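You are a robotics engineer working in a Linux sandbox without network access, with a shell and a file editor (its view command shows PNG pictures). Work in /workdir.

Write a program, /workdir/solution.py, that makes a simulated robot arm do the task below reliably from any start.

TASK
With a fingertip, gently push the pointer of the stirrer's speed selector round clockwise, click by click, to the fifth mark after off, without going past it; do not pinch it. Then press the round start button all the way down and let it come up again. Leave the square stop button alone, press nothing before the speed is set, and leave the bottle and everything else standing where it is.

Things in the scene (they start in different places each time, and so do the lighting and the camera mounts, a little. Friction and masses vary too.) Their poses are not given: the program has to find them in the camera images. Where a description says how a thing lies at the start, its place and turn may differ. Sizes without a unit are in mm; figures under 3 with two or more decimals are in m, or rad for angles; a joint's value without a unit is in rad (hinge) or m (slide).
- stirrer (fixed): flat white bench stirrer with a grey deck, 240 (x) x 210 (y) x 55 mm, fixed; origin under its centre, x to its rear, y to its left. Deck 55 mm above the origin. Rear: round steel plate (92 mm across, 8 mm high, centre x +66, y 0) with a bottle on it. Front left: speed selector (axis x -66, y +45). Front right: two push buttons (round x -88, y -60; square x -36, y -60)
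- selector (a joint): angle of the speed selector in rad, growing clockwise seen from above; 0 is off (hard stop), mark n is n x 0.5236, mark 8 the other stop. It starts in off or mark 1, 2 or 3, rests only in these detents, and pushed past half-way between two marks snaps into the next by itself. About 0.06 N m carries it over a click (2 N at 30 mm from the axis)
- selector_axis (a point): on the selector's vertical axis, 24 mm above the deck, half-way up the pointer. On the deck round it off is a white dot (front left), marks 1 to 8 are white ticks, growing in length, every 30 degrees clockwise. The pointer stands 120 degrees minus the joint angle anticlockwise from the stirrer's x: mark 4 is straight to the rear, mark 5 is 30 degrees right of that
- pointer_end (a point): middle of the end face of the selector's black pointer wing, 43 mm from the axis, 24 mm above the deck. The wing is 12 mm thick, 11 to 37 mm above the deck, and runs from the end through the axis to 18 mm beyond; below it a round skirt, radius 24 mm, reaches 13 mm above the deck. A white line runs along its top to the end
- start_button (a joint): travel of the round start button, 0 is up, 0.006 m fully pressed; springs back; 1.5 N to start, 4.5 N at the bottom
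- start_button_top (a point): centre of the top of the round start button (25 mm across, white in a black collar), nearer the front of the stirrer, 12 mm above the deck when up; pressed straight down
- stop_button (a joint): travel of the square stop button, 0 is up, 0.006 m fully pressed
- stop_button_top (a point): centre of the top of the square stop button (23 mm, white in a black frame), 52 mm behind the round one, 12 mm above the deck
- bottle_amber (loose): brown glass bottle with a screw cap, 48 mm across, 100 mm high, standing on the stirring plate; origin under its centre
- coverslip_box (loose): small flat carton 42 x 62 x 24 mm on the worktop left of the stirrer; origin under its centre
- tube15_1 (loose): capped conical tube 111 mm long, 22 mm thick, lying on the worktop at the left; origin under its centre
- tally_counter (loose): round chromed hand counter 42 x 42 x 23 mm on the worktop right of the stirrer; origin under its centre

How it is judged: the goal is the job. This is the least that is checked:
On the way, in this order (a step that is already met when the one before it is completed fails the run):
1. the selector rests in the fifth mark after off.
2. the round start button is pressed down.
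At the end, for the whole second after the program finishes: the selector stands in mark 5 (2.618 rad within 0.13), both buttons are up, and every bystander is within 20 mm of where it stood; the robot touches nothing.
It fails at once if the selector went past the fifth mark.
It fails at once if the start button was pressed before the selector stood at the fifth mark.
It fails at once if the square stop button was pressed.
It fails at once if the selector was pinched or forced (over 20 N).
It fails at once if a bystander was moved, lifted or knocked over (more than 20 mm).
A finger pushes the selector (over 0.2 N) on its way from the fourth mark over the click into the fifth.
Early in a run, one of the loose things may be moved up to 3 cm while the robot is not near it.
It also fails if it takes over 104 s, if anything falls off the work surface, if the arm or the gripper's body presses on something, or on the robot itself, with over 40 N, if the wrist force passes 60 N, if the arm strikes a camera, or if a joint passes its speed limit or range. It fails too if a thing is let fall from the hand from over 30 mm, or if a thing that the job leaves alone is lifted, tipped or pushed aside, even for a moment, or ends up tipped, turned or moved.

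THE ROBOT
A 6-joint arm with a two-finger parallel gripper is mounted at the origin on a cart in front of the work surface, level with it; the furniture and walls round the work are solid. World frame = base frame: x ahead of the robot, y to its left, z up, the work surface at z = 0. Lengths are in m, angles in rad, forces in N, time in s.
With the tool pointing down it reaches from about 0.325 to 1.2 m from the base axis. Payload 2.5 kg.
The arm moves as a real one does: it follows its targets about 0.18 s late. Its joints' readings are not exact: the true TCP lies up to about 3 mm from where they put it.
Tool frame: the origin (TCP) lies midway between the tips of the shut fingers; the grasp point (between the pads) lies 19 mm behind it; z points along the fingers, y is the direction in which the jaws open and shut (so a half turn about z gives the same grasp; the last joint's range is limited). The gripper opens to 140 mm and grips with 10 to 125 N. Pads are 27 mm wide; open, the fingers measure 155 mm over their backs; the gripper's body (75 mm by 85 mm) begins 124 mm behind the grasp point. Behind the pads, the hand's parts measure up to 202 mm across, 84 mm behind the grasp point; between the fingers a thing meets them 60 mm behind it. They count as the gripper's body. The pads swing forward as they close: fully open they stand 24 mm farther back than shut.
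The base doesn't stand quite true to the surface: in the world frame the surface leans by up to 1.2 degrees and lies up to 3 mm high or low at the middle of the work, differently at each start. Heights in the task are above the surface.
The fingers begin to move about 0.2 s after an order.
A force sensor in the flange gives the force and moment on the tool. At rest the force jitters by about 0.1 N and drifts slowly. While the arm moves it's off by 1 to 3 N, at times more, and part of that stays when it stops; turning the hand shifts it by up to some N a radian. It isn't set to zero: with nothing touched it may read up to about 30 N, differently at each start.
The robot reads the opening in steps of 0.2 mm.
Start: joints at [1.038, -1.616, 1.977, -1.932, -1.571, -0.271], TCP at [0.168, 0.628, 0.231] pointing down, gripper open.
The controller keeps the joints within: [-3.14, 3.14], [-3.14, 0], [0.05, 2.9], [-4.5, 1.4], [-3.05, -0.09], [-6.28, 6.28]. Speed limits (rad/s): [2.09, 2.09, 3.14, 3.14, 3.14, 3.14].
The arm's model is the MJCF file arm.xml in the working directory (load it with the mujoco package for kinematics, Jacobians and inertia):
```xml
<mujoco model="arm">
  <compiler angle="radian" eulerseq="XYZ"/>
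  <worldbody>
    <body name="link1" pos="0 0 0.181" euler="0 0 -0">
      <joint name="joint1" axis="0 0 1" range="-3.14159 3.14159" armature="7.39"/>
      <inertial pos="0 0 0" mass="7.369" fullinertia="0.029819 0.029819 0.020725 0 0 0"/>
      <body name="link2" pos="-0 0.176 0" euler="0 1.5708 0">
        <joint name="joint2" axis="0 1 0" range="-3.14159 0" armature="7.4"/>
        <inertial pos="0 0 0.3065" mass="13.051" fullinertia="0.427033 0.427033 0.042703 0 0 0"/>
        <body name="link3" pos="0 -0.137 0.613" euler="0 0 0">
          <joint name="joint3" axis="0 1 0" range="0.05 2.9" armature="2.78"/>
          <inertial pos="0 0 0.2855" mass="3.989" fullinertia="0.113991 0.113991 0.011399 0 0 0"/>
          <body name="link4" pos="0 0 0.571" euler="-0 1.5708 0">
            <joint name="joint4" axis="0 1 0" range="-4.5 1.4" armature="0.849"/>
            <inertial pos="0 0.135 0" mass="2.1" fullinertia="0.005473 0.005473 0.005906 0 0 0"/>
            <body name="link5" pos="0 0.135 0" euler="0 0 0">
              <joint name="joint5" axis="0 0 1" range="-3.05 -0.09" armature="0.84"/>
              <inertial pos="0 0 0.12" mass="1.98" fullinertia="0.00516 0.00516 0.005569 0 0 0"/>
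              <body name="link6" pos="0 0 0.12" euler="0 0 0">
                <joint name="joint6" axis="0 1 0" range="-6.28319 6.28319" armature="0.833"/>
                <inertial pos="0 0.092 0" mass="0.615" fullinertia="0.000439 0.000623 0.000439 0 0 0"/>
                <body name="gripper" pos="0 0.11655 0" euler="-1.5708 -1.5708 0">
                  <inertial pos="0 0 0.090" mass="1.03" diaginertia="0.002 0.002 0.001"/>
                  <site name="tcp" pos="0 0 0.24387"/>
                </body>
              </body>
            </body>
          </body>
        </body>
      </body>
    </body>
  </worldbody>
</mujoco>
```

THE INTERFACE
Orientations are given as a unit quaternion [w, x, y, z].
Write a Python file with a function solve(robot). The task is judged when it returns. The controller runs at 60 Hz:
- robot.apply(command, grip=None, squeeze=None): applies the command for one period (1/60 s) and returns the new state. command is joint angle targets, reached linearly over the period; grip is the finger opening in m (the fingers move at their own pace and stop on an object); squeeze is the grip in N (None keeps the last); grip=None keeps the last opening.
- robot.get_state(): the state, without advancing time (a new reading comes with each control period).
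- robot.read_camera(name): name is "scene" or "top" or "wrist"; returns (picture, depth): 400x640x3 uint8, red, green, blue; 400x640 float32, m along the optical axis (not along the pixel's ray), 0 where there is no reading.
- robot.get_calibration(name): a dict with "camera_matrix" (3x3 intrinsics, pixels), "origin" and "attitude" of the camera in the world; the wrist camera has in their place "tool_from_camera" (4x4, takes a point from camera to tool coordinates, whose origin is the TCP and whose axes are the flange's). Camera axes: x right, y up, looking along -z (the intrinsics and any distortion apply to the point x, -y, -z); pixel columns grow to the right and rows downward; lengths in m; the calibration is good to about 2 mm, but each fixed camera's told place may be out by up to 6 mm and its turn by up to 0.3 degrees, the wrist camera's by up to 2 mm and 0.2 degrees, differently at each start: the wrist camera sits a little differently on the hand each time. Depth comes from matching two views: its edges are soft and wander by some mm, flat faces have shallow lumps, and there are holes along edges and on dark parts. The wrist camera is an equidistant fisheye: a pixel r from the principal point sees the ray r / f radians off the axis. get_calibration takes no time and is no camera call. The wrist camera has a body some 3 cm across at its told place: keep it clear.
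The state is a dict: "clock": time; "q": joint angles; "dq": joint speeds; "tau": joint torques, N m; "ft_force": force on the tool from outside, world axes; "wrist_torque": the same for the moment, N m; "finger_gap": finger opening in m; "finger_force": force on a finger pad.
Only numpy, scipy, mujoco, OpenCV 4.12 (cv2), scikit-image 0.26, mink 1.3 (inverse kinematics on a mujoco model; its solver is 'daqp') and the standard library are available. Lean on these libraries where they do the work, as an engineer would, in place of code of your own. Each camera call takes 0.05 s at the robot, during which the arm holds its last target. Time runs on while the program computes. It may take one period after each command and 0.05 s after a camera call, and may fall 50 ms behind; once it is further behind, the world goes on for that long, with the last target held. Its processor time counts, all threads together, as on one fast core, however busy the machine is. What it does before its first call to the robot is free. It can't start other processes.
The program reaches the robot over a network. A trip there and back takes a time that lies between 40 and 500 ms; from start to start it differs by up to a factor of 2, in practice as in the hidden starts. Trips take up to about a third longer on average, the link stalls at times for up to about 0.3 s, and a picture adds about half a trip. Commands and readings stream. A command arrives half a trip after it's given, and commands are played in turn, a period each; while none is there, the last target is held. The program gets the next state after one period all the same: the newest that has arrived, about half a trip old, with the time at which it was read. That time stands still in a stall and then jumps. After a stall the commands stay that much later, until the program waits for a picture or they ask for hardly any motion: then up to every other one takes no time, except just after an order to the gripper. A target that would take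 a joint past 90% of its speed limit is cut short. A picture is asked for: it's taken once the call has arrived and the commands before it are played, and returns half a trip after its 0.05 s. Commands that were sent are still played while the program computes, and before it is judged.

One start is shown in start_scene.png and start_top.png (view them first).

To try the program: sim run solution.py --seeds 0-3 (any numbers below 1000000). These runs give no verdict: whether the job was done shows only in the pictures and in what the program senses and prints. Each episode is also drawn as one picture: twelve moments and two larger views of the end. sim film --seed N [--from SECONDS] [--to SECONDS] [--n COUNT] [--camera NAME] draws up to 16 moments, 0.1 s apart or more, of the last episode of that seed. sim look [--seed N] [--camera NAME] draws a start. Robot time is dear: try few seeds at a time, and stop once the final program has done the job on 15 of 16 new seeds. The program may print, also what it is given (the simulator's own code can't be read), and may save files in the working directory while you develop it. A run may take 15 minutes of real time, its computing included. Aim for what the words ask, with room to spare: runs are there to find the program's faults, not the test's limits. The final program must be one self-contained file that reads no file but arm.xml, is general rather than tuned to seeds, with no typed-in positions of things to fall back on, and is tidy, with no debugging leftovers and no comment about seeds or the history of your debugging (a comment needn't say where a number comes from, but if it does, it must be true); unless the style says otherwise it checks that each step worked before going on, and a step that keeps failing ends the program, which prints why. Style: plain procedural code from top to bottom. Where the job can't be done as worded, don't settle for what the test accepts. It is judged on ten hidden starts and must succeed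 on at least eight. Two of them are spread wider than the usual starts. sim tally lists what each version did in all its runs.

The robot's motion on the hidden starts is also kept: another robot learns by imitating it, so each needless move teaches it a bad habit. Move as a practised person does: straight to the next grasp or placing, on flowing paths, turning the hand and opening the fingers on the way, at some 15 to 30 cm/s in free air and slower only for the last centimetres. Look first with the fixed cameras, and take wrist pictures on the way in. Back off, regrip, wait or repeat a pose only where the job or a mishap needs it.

View /workdir/start_scene.png

View /workdir/start_top.png

```bash
cd /workdir; ls -la; cat arm.xml; sim --help; sim run --help; sim look --help; sim film --help; nproc
```

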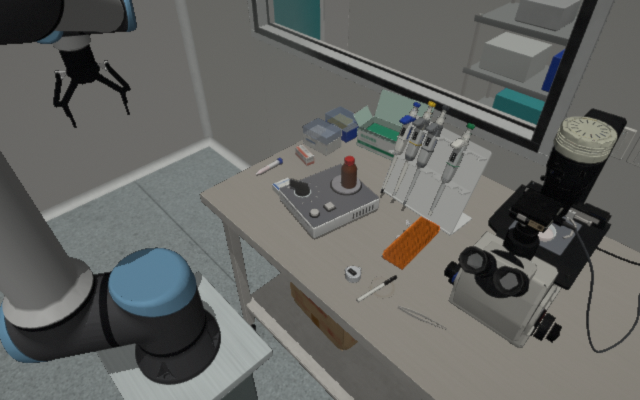

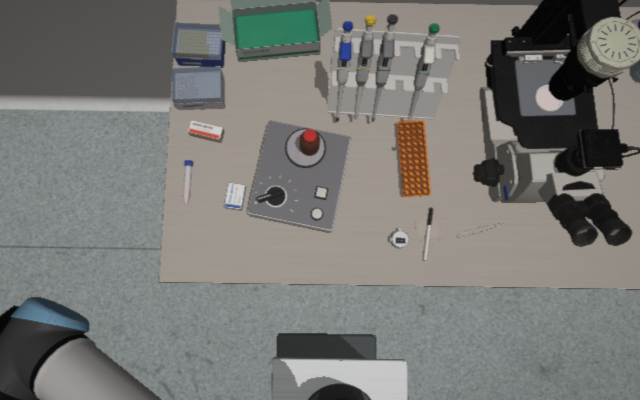

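```text
total 628
drwxr-xr-x  3 agent agent   4096 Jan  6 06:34 .
drwxr-xr-x 23 root  root    4096 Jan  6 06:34 ..
-rw-r--r--  1 agent agent   1916 Jan  1  1970 arm.xml
drwxr-xr-x  2 agent agent   4096 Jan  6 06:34 pics
-rw-r--r--  1 agent agent 330451 Jan  1  1970 start_scene.png
-rw-r--r--  1 agent agent 291534 Jan  1  1970 start_top.png
<mujoco model="arm">
  <compiler angle="radian" eulerseq="XYZ"/>
  <worldbody>
    <body name="link1" pos="0 0 0.181" euler="0 0 -0">
      <joint name="joint1" axis="0 0 1" range="-3.14159 3.14159" armature="7.39"/>
      <inertial pos="0 0 0" mass="7.369" fullinertia="0.029819 0.029819 0.020725 0 0 0"/>
      <body name="link2" pos="-0 0.176 0" euler="0 1.5708 0">
        <joint name="joint2" axis="0 1 0" range="-3.14159 0" armature="7.4"/>
        <inertial pos="0 0 0.3065" mass="13.051" fullinertia="0.427033 0.427033 0.042703 0 0 0"/>
        <body name="link3" pos="0 -0.137 0.613" euler="0 0 0">
          <joint name="joint3" axis="0 1 0" range="0.05 2.9" armature="2.78"/>
          <inertial pos="0 0 0.2855" mass="3.989" fullinertia="0.113991 0.113991 0.011399 0 0 0"/>
          <body name="link4" pos="0 0 0.571" euler="-0 1.5708 0">
            <joint name="joint4" axis="0 1 0" range="-4.5 1.4" armature="0.849"/>
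            <inertial pos="0 0.135 0" mass="2.1" fullinertia="0.005473 0.005473 0.005906 0 0 0"/>
            <body name="link5" pos="0 0.135 0" euler="0 0 0">
              <joint name="joint5" axis="0 0 1" range="-3.05 -0.09" armature="0.84"/>
              <inertial pos="0 0 0.12" mass="1.98" fullinertia="0.00516 0.00516 0.005569 0 0 0"/>
              <body name="link6" pos="0 0 0.12" euler="0 0 0">
                <joint name="joint6" axis="0 1 0" range="-6.28319 6.28319" armature="0.833"/>
                <inertial pos="0 0.092 0" mass="0.615" fullinertia="0.000439 0.000623 0.000439 0 0 0"/>
                <body name="gripper" pos="0 0.11655 0" euler="-1.5708 -1.5708 0">
                  <inertial pos="0 0 0.090" mass="1.03" diaginertia="0.002 0.002 0.001"/>
                  <site name="tcp" pos="0 0 0.24387"/>
                </body>
              </body>
            </body>
          </body>
        </body>
      </body>
    </body>
  </worldbody>
</mujoco>usage: sim [-h] {run,look,film,tally} ...

positional arguments:
  {run,look,film,tally}

options:
  -h, --help            show this help message and exit
usage: sim run [-h] [--seeds SEEDS] [--film] program

positional arguments:
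  program

options:
  -h, --help     show this help message and exit
  --seeds SEEDS
  --film
usage: sim look [-h] [--seed SEED] [--camera CAMERA]

options:
  -h, --help       show this help message and exit
  --seed SEED
  --camera CAMERA
usage: sim film [-h] [--seed SEED] [--from START] [--to STOP] [--n N]
                [--camera CAMERA]

options:
  -h, --help       show this help message and exit
  --seed SEED
  --from START
  --to STOP
  --n N
  --camera CAMERA
4
```

```bash
cd /workdir; mkdir -p data; cat > cap.py <<'E'
import numpy as np, pickle, time, os
def solve(robot):
    out={}
    s=robot.get_state(); print(s)
    for n in ("top","scene","wrist"):
        out[n]=robot.read_camera(n)+(robot.get_calibration(n),)
        print(n, robot.get_state()["clock"], out[n][2])
    out["state"]=robot.get_state()
    k=len(os.listdir("data"))
    pickle.dump(out,open(f"data/cap_{time.time():.3f}.pkl","wb"))
E
sim run cap.py --seeds 0-2; ls data pics
```

```text
seed 0: ran (2.68 s)
  peaks (forces smoothed over 0.04 s; joint_speed as a share of its limit): {'wrist_N': 0.03, 'joint_speed': 0.0}
  printed:
    {'clock': 0.0, 'q': array([ 1.0379913 , -1.61630461,  1.9774165 , -1.93189671, -1.57079982,
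           -0.27102269]), 'dq': array([ 0.00038869, -0.00026268, -0.00075031, -0.0001342 , -0.00086916,
           -0.00011734]), 'tau': array([ 7.74469179e-02, -4.08167539e+01, -4.45646542e+01, -4.27530577e+00,
           -1.89784779e-02,  9.01893716e-03]), 'ft_force': array([  4.80360703,   9.19126365, -15.39273351]), 'wrist_torque': array([ 0.23505397, -0.29108479, -0.09934977]), 'finger_force': 0.0, 'finger_gap': 0.13992}
    top 0.3167 {'camera_matrix': array([[557.8300277 ,   0.        , 305.01114503],
           [  0.        , 557.8300277 , 193.59082578],
           [  0.        ,   0.        ,   1.        ]]), 'origin': array([0.29665844, 0.09301695, 1.36786835]), 'attitude': array([ 0.7042658 ,  0.07275768, -0.06649916, -0.70306036])}
    scene 0.775 {'camera_matrix': array([[429.03725198,   0.        , 316.57473124],
           [  0.        , 429.03725198, 194.61924174],
           [  0.        ,   0.        ,   1.        ]]), 'origin': array([-0.13082352, -0.64178927,  0.87370199]), 'attitude': array([ 0.83457384,  0.40250383, -0.14646814, -0.34644516])}
    wrist 1.2083 {'camera_matrix': array([[309.70691629,   0.        , 319.9927364 ],
           [  0.        , 309.70691629, 199.82715424],
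           [  0.        ,   0.        ,   1.        ]]), 'tool_from_camera': array([[-4.12216830e-04,  9.76893165e-01,  2.13727802e-01,
             7.01460088e-02],
           [ 9.99999683e-01,  2.57121950e-04,  7.53463150e-04,
            -1.84913828e-02],
           [ 6.81098892e-04,  2.13728045e-01, -9.76892962e-01,
            -2.24110370e-01],
           [ 0.00000000e+00,  0.00000000e+00,  0.00000000e+00,
             1.00000000e+00]])}
seed 1: ran (3.53 s)
  peaks (forces smoothed over 0.04 s; joint_speed as a share of its limit): {'wrist_N': 0.03, 'joint_speed': 0.0}
  printed:
    {'clock': 0.0, 'q': array([ 1.03800179, -1.616295  ,  1.97740178, -1.93190724, -1.57079696,
           -0.27099468]), 'dq': array([ 9.43112450e-05,  2.56392872e-04, -3.68339605e-04,  1.23992985e-05,
            1.41826093e-03,  4.24910220e-04]), 'tau': array([-8.65589461e-01, -3.93398152e+01, -4.48781098e+01, -4.31529899e+00,
           -1.27136495e-02,  2.07977896e-02]), 'ft_force': array([ 1.35732974, -8.79172413, -3.9700184 ]), 'wrist_torque': array([-0.09030943,  0.03481721, -0.09211754]), 'finger_force': 0.0, 'finger_gap': 0.13992}
    top 0.525 {'camera_matrix': array([[557.8300277 ,   0.        , 305.01114503],
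           [  0.        , 557.8300277 , 193.59082578],
           [  0.        ,   0.        ,   1.        ]]), 'origin': array([0.31852276, 0.09904427, 1.36428254]), 'attitude': array([-0.69835711, -0.05305431,  0.05755809,  0.71145601])}
    scene 1.175 {'camera_matrix': array([[429.03725198,   0.        , 316.57473124],
           [  0.        , 429.03725198, 194.61924174],
           [  0.        ,   0.        ,   1.        ]]), 'origin': array([-0.10025998, -0.61266382,  0.8929737 ]), 'attitude': array([ 0.84044752,  0.39416902, -0.15078979, -0.3399135 ])}
    wrist 1.875 {'camera_matrix': array([[309.70691629,   0.        , 319.9927364 ],
           [  0.        , 309.70691629, 199.82715424],
           [  0.        ,   0.        ,   1.        ]]), 'tool_from_camera': array([[-4.12216830e-04,  9.76893165e-01,  2.13727802e-01,
             7.01459699e-02],
           [ 9.99999683e-01,  2.57121950e-04,  7.53463150e-04,
            -1.84908214e-02],
           [ 6.81098892e-04,  2.13728045e-01, -9.76892962e-01,
            -2.24109838e-01],
           [ 0.00000000e+00,  0.00000000e+00,  0.00000000e+00,
             1.00000000e+00]])}
seed 2: ran (2.87 s)
  peaks (forces smoothed over 0.04 s; joint_speed as a share of its limit): {'wrist_N': 0.03, 'joint_speed': 0.0}
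  printed:
    {'clock': 0.0, 'q': array([ 1.03801592, -1.61629464,  1.97740872, -1.93189775, -1.57080835,
           -0.27098641]), 'dq': array([-0.00016975, -0.00037331, -0.00042128,  0.00111244, -0.00050516,
           -0.00032018]), 'tau': array([ 3.05948929e-01, -4.12092951e+01, -4.44877151e+01, -4.26532786e+00,
           -1.21563255e-02, -1.59646888e-02]), 'ft_force': array([ -0.35952224,  -3.3260021 , -13.21745845]), 'wrist_torque': array([ 0.09840615,  0.18791696, -0.04843426]), 'finger_force': 0.0, 'finger_gap': 0.13992}
    top 0.3333 {'camera_matrix': array([[557.8300277 ,   0.        , 305.01114503],
           [  0.        , 557.8300277 , 193.59082578],
           [  0.        ,   0.        ,   1.        ]]), 'origin': array([0.27734663, 0.07075959, 1.38771945]), 'attitude': array([-0.69265754, -0.07601513,  0.06230191,  0.71453881])}
    scene 0.8833 {'camera_matrix': array([[429.03725198,   0.        , 316.57473124],
           [  0.        , 429.03725198, 194.61924174],
           [  0.        ,   0.        ,   1.        ]]), 'origin': array([-0.13889561, -0.64454231,  0.87436883]), 'attitude': array([ 0.839125  ,  0.39975451, -0.15635515, -0.33409375])}
    wrist 1.4 {'camera_matrix': array([[309.70691629,   0.        , 319.9927364 ],
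           [  0.        , 309.70691629, 199.82715424],
           [  0.        ,   0.        ,   1.        ]]), 'tool_from_camera': array([[-4.12216830e-04,  9.76893165e-01,  2.13727802e-01,
             7.01466033e-02],
           [ 9.99999683e-01,  2.57121950e-04,  7.53463150e-04,
            -1.84876647e-02],
           [ 6.81098892e-04,  2.13728045e-01, -9.76892962e-01,
            -2.24110449e-01],
           [ 0.00000000e+00,  0.00000000e+00,  0.00000000e+00,
             1.00000000e+00]])}
3 run
data:
cap_1799217293.327.pkl
cap_1799217293.603.pkl
cap_1799217293.830.pkl

pics:
```

```bash
cd /workdir; cat > v1.py <<'E'
import numpy as np, pickle, glob, cv2
from scipy.spatial.transform import Rotation as Rot
rows=[]
for f in sorted(glob.glob("data/cap*")):
    d=pickle.load(open(f,"rb"))
    row=[]
    for n in ("top","scene"):
        im,dep,c=d[n]
        K=c["camera_matrix"];R=Rot.from_quat(c["attitude"],scalar_first=True).as_matrix()
        v,u=np.mgrid[:400,:640]
        P=np.stack([(u-K[0,2])/K[0,0]*dep,-(v-K[1,2])/K[1,1]*dep,-dep],-1)@R.T+c["origin"]
        z=np.clip((P[...,2]+0.02)/0.14,0,1)
        h=cv2.applyColorMap((z*255).astype(np.uint8),cv2.COLORMAP_TURBO); h[dep==0]=0
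        row+= [im[...,::-1],h]
    rows.append(np.hstack(row[:2])); 
    if len(rows)==1: cv2.imwrite("pics/b.png",np.vstack([np.hstack(row[2:]),np.hstack([d["wrist"][0][...,::-1],cv2.applyColorMap((np.clip(d["wrist"][1],0,1)*255).astype(np.uint8),cv2.COLORMAP_TURBO)])]))
cv2.imwrite("pics/a.png",np.vstack(rows))
E
python v1.py
```

View /workdir/pics/a.png

View /workdir/pics/b.png

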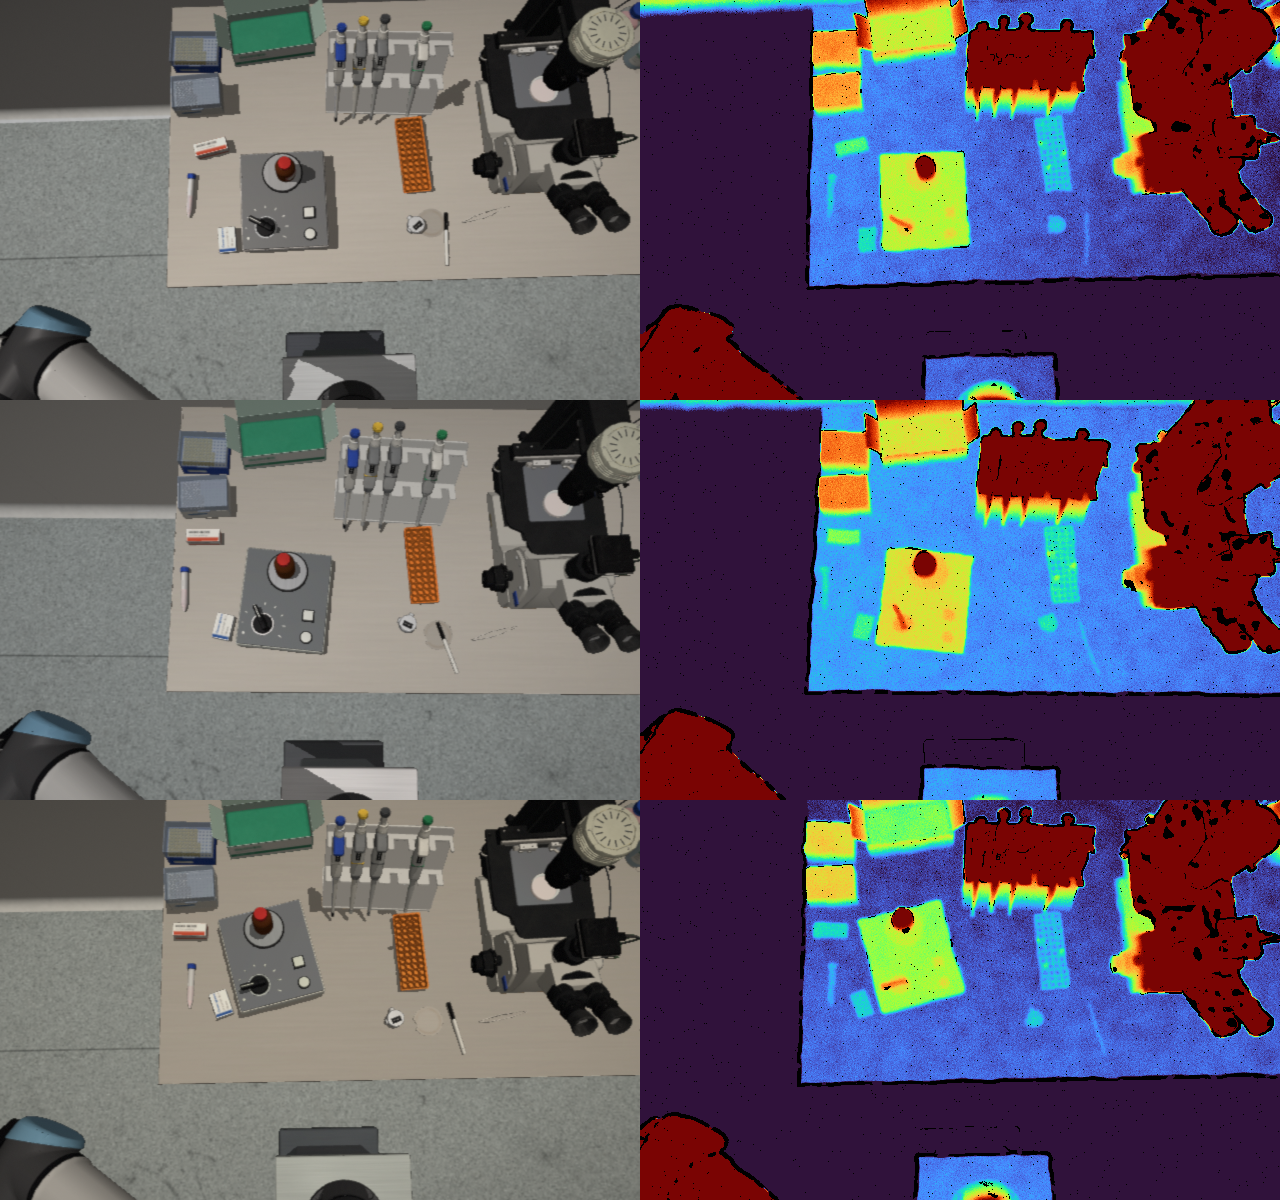

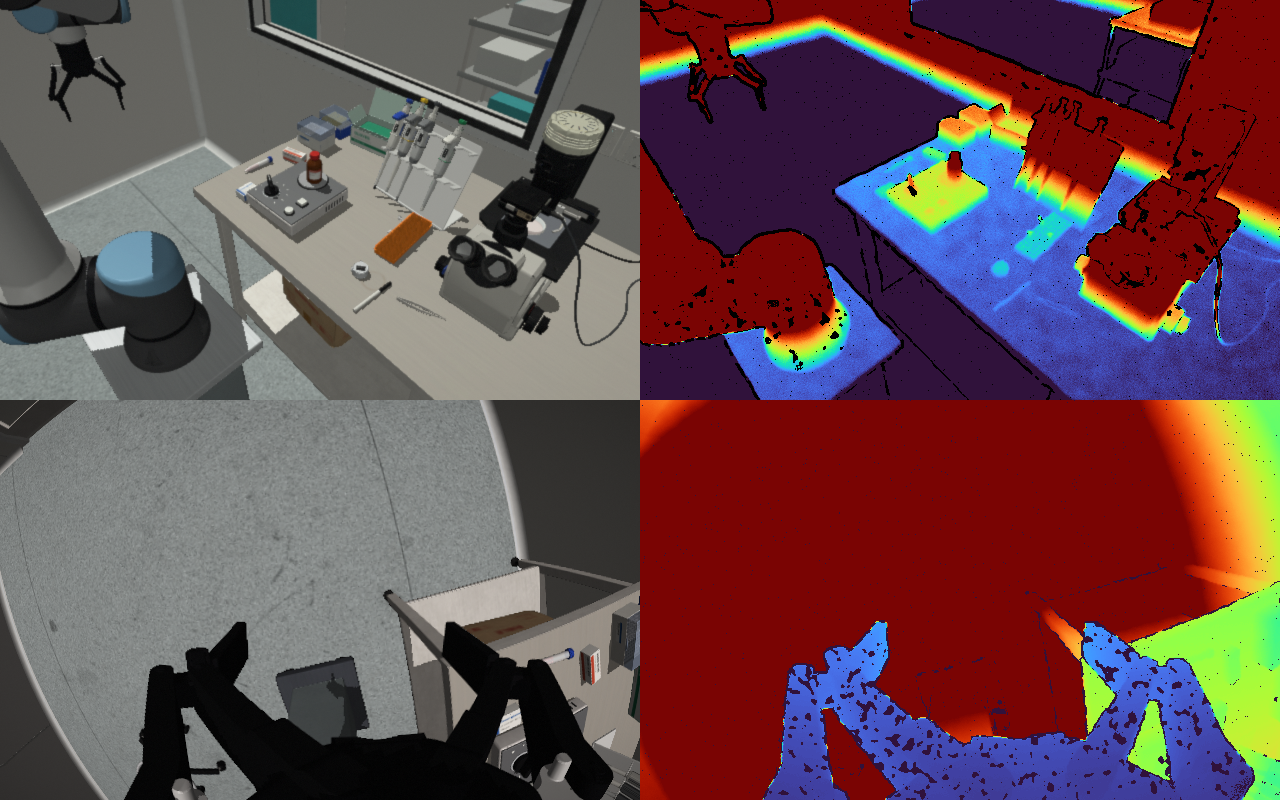

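```bash
cd /workdir; cat > base.py <<'E'
import cv2
import mink
import mujoco
import numpy as np
from scipy.ndimage import map_coordinates
from scipy.spatial.transform import Rotation

DT = 1 / 60
DECK_SIZE = np.array([0.240, 0.210])
DECK_HEIGHT = 0.055
AXIS = np.array([-0.066, 0.045])
START_BUTTON = np.array([-0.088, -0.060])
STOP_BUTTON = np.array([-0.036, -0.060])
PLATE = np.array([0.066, 0.0])
CLICK = np.radians(30)

MODEL = mujoco.MjModel.from_xml_path("arm.xml")
ARM = mink.Configuration(MODEL)
TCP_TASK = mink.FrameTask("tcp", "site", position_cost=1.0, orientation_cost=1.0)

def pose(rotation, position):
    T = np.eye(4)
    T[:3, :3], T[:3, 3] = rotation, position
    return T
def rot_z(a):
    return Rotation.from_rotvec([0, 0, a]).as_matrix()
def transform(T, p):
    return p @ T[:3, :3].T + T[:3, 3]
def tcp_pose(q):
    ARM.update(q)
    return ARM.get_transform_frame_to_world("tcp", "site").as_matrix()
def joints_for(T, q):
    ARM.update(q)
    TCP_TASK.set_target(mink.SE3.from_matrix(T))
    for _ in range(3):
        ARM.integrate_inplace(mink.solve_ik(ARM, [TCP_TASK], 1.0, "daqp", damping=1e-9, limits=[]), 1.0)
    return ARM.q.copy()

def cloud(view):
    K, depth = view["K"], view["depth"]
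    v, u = np.indices(depth.shape)
    x, y = (u - K[0, 2]) / K[0, 0], (v - K[1, 2]) / K[1, 1]
    if view["fisheye"]:
        r = np.maximum(np.hypot(x, y), 1e-9)
        s = np.tan(np.minimum(r, 1.5)) / r
        x, y = x * s, y * s
    P = transform(view["pose"], np.stack([x * depth, -y * depth, -depth], -1))
    P[depth <= 0] = np.nan
    return P
def pixels(view, P):
    c = transform(np.linalg.inv(view["pose"]), P)
    x, y = c[..., 0] / -c[..., 2], c[..., 1] / c[..., 2]
    if view["fisheye"]:
        r = np.maximum(np.hypot(x, y), 1e-9)
        s = np.arctan(r) / r
        x, y = x * s, y * s
    K = view["K"]
    return K[0, 0] * x + K[0, 2], K[1, 1] * y + K[1, 2]
def sample(view, image, P):
    u, v = pixels(view, P)
    return map_coordinates(image, [v, u], order=1, mode="nearest")
def fit_plane(P, tolerances):
    A = np.c_[P[:, :2], np.ones(len(P))]
    c = np.array([0, 0, np.median(P[:, 2])])
    for tol in tolerances:
        near = np.abs(A @ c - P[:, 2]) < tol
        c = np.linalg.lstsq(A[near], P[near, 2], rcond=None)[0]
    return c
def plane_frame(c):
    n = np.array([-c[0], -c[1], 1.0])
    return pose(Rotation.align_vectors([n], [[0, 0, 1]])[0].as_matrix(), [0, 0, c[2]])
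def fixed_view(im, dep, c):
    return dict(grey=cv2.cvtColor(im, cv2.COLOR_RGB2GRAY).astype(float), rgb=im, depth=dep, K=c["camera_matrix"], fisheye=False,
                pose=pose(Rotation.from_quat(c["attitude"], scalar_first=True).as_matrix(), c["origin"]))
def heading(m): return np.radians(120) - m * CLICK
def on_wing(m, along, across, z):
    a = heading(m)
    along, across = np.broadcast_arrays(along, across)
    return np.stack([AXIS[0] + along*np.cos(a) - across*np.sin(a), AXIS[1] + along*np.sin(a) + across*np.cos(a), np.full(along.shape, z)], -1)

def find_stirrer(view):
    P = cloud(view)
    S = P[::3, ::3].reshape(-1, 3)
    S = S[(np.abs(S[:, 2]) < 0.03) & (S[:, 0] > 0.3)]
    table = plane_frame(fit_plane(S, (0.015, 0.008, 0.004, 0.003)))
    P = transform(np.linalg.inv(table), P)
    H = np.nan_to_num(P[..., 2], nan=-1.0)
    mask = (np.abs(H - DECK_HEIGHT) < 0.012).astype(np.uint8)
    mask = cv2.morphologyEx(mask, cv2.MORPH_CLOSE, np.ones((3, 3)))
    mask = cv2.morphologyEx(mask, cv2.MORPH_OPEN, np.ones((7, 7)))
    n, lab = cv2.connectedComponents(mask)
    best = None
    for k in range(1, n):
        pts = P[(lab == k) & (np.abs(H - DECK_HEIGHT) < 0.012)]
        if len(pts) < 1000: continue
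        c, size, ang = cv2.minAreaRect(pts[:, :2].astype(np.float32))
        print("  cand", c, size, ang, len(pts), np.median(pts[:,2]))
        if np.abs(np.sort(size)[::-1] - DECK_SIZE).max() > 0.025: continue
        yaw = np.radians(ang) + (0 if size[0] > size[1] else np.pi / 2)
        for y in (yaw, yaw + np.pi):
            T = table @ pose(rot_z(y), [*c, DECK_HEIGHT])
            g = np.mgrid[-2:3, -2:3].reshape(2, -1).T * 0.003
            at = lambda p, z: np.median(sample(view, view["grey"], transform(T, np.c_[g + p, np.full(len(g), z)])))
            score = (at(START_BUTTON, 0.012) + at(STOP_BUTTON, 0.012)) / 2 - at(AXIS, 0.02)
            print("   ", np.degrees(y), score)
            if best is None or score > best[0]: best = score, T
    T = best[1]
    al, ac = np.meshgrid(np.linspace(0.022, 0.040, 7), np.linspace(-0.003, 0.003, 3))
    hs = [np.median(sample(view, H, transform(T, on_wing(m, al, ac, 0.037))))-DECK_HEIGHT for m in range(9)]
    print(np.round(hs, 3))
    return T, int(np.argmax(hs))
E
cat > t1.py <<'E'
from base import *
import pickle,glob,time
ims=[]
for f in sorted(glob.glob("data/cap*")):
    d=pickle.load(open(f,"rb"))
    v=fixed_view(*d["top"]); t=time.time()
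    T,m=find_stirrer(v); print(T[:3,3],m,time.time()-t)
    gx,gy=np.mgrid[0.15:-0.15:-0.0007,0.15:-0.15:-0.0007]
    o=sample(v,v["grey"],transform(T,np.stack([gx,gy,0*gx+0.012],-1))).astype(np.uint8)
    o=cv2.cvtColor(o,cv2.COLOR_GRAY2BGR)
    for p in (AXIS,START_BUTTON,STOP_BUTTON,PLATE): cv2.circle(o,(int((0.15-p[1])/0.0007),int((0.15-p[0])/0.0007)),3,(0,0,255),-1)
    ims.append(o)
cv2.imwrite("pics/a.png",np.hstack(ims))
print(tcp_pose(d["state"]["q"]).round(3))
E
python t1.py
```

View /workdir/pics/a.png

```text
  cand (0.9700401425361633, 0.1676032394170761) (0.11830504238605499, 0.21711395680904388) 6.456042766571045 3279 0.055224848352855946
  cand (0.5303620100021362, 0.14625731110572815) (0.23971502482891083, 0.2095343917608261) 0.8707830905914307 6954 0.05576430365015475
    0.8707830905914307 174.91625147641446
    180.87078309059143 58.18105552051812
[ 0.002 -0.001  0.032  0.001 -0.    -0.001  0.001  0.002  0.001]
[0.53007892 0.14530237 0.0543672 ] 2 0.02486443519592285
  cand (0.9648928642272949, 0.16504140198230743) (0.12048158794641495, 0.21903111040592194) 5.567401885986328 3350 0.05482728034809413
  cand (0.5469722747802734, 0.1542956829071045) (0.2095300406217575, 0.23833782970905304) 84.51390838623047 7149 0.055386873949777406
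    174.51390838623047 0.5419780714268825
    354.51390838623047 172.87399843469456
[ 0.001  0.002  0.     0.03  -0.    -0.    -0.     0.003  0.   ]
[0.54703629 0.15368837 0.06281801] 3 0.016493558883666992
  cand (0.9600142240524292, 0.17456193268299103) (0.11829227954149246, 0.21837946772575378) 7.231577396392822 3540 0.05500012878097291
  cand (0.6236856579780579, 0.1695670485496521) (0.24098850786685944, 0.20833909511566162) 14.197267532348633 6943 0.055390177893171806
    14.197267532348635 173.06165156433593
    194.19726753234863 1.7706164838492668
[0.004 0.033 0.002 0.002 0.001 0.002 0.    0.001 0.003]
[0.62455207 0.16946098 0.04821925] 1 0.015494823455810547
[[ 0.259  0.966 -0.     0.168]
 [ 0.966 -0.259 -0.     0.628]
 [-0.     0.    -1.     0.231]
 [ 0.     0.     0.     1.   ]]
```

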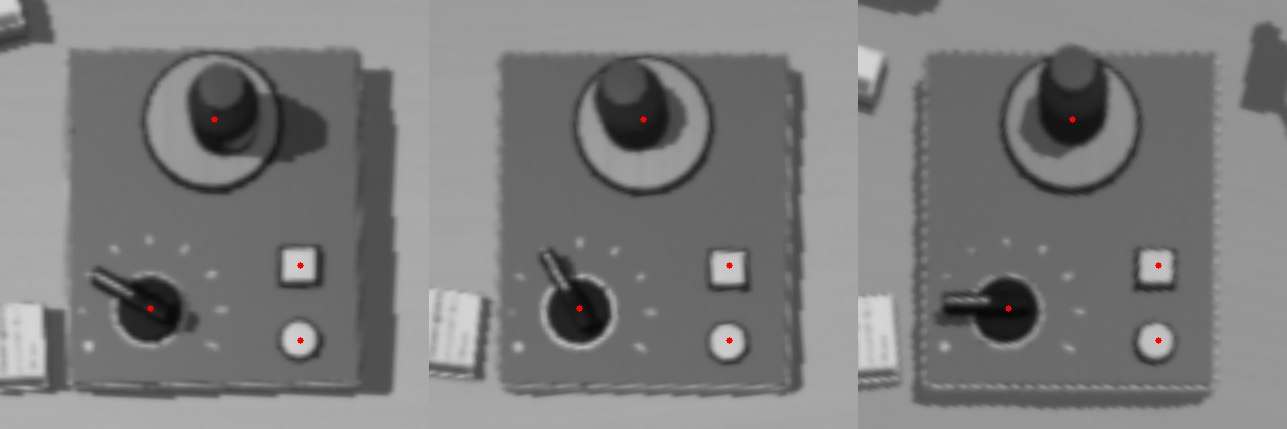

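```bash
cd /workdir; cp base.py probe.py; cat >> probe.py <<'E'

import pickle, time
DOWN=np.diag([1.,-1,-1])
def yaw_of(T): return np.arctan2(T[1,0],T[0,0])
def solve(robot):
    log=[]; out={}
    out["top"]=robot.read_camera("top")+(robot.get_calibration("top"),)
    T,m=find_stirrer(fixed_view(*out["top"]))
    st=robot.get_state(); q=st["q"]; P=tcp_pose(q)
    cur=np.r_[P[:3,3],yaw_of(P)]
    out["T"]=T; out["m"]=m; out["wrist"]=[]
    def go(p,yaw,speed):
        nonlocal cur,q
        goal=np.r_[transform(T,np.array(p)),yaw+yaw_of(T)]
        n=int(max(np.linalg.norm(goal[:3]-cur[:3])/speed,abs(goal[3]-cur[3])/1.2)/DT)+1
        w=np.hanning(36); w/=w.sum()
        s=np.convolve(np.r_[np.zeros(35),np.linspace(0,1,n),np.ones(35+25)],w,"valid")
        for k in s:
            x=cur+(goal-cur)*k
            q=joints_for(pose(rot_z(x[3])@DOWN,x[:3]),q)
            st=robot.apply(q,grip=0.0,squeeze=20); log.append((q,st))
        cur=goal
        im=robot.read_camera("wrist"); st=robot.get_state()
        out["wrist"].append(im+(robot.get_calibration("wrist"),st,q))
        print(st["clock"],st["finger_gap"],st["finger_force"],(tcp_pose(st["q"])[:3,3]-goal[:3]).round(5))
    yaw=heading(m)-np.radians(35-4*m)
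    R=rot_z(yaw)[:2,:2]
    go([*(AXIS+R@[0.012,0.075]),0.075],yaw,0.28)
    go([*(START_BUTTON+[0.01,0.015]),0.06],np.radians(-25),0.2)
    out["log"]=log
    pickle.dump(out,open(f"data/probe_{time.time():.3f}.pkl","wb"))
E
sim run probe.py --seeds 3-5; cat > v2.py <<'E'
import numpy as np, pickle, glob, cv2
rows=[]
for f in sorted(glob.glob("data/probe*")):
    d=pickle.load(open(f,"rb"))
    rows.append(np.hstack([w[0][...,::-1] for w in d["wrist"]]))
cv2.imwrite("pics/a.png",np.vstack(rows))
E
python v2.py
```

View /workdir/pics/a.png

```text
seed 3: ran (9.11 s)
  peaks (forces smoothed over 0.04 s; joint_speed as a share of its limit): {'wrist_N': 1.29, 'joint_speed': 0.37}
  printed:
      cand (0.9627594351768494, 0.1607765108346939) (0.1193915531039238, 0.21927067637443542) 8.369926452636719 3231 0.05509751233171496
      cand (0.5278271436691284, 0.07361115515232086) (0.24135814607143402, 0.20902037620544434) 17.158876419067383 7096 0.055840118365909505
        17.158876419067383 166.9117047975982
        197.15887641906738 18.69641537618743
    [ 0.033  0.002  0.001 -0.001 -0.003 -0.001 -0.     0.001  0.001]
    4.2333 0.0 0.0 [-0.e+00  1.e-05  1.e-05]
    7.6 0.0 0.0 [1.e-05 1.e-05 0.e+00]
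seed 4: ran (7.71 s)
  peaks (forces smoothed over 0.04 s; joint_speed as a share of its limit): {'wrist_N': 1.28, 'joint_speed': 0.28}
  printed:
      cand (0.958466649055481, 0.16683626174926758) (0.11706531792879105, 0.22021061182022095) 6.542003631591797 3450 0.054844865551481645
      cand (0.503402590751648, 0.13525328040122986) (0.23886869847774506, 0.20816104114055634) 3.651956081390381 7242 0.055985355823931236
        3.651956081390381 164.06657132393048
        183.65195608139038 6.685273842638011
    [0.001 0.001 0.034 0.003 0.001 0.001 0.001 0.001 0.003]
    3.75 0.0 0.0 [0.e+00 1.e-05 0.e+00]
    6.175 0.0 0.0 [-1.e-05  2.e-05 -0.e+00]
seed 5: ran (8.62 s, 0.05 s of it while the program computed)
  peaks (forces smoothed over 0.04 s; joint_speed as a share of its limit): {'wrist_N': 1.81, 'joint_speed': 0.33}
  printed:
      cand (0.9621613621711731, 0.1660812497138977) (0.11780578643083572, 0.22024068236351013) 6.141629695892334 3191 0.055050413125169666
      cand (0.5561168789863586, 0.13920016586780548) (0.20987240970134735, 0.23975971341133118) 69.93175506591797 6716 0.055688838102703864
        159.93175506591797 -12.025294947897422
        339.93175506591797 154.52718455439364
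    [0.031 0.002 0.    0.001 0.001 0.    0.004 0.004 0.007]
    3.9083 0.0 0.0 [0.e+00 1.e-05 1.e-05]
    7.1333 0.0 0.0 [-0.e+00  0.e+00 -1.e-05]
seed 3 drawn, picture: /workdir/pics/film_6_3.png
seed 4 drawn, picture: /workdir/pics/film_6_4.png
seed 5 drawn, picture: /workdir/pics/film_6_5.png
3 run
```

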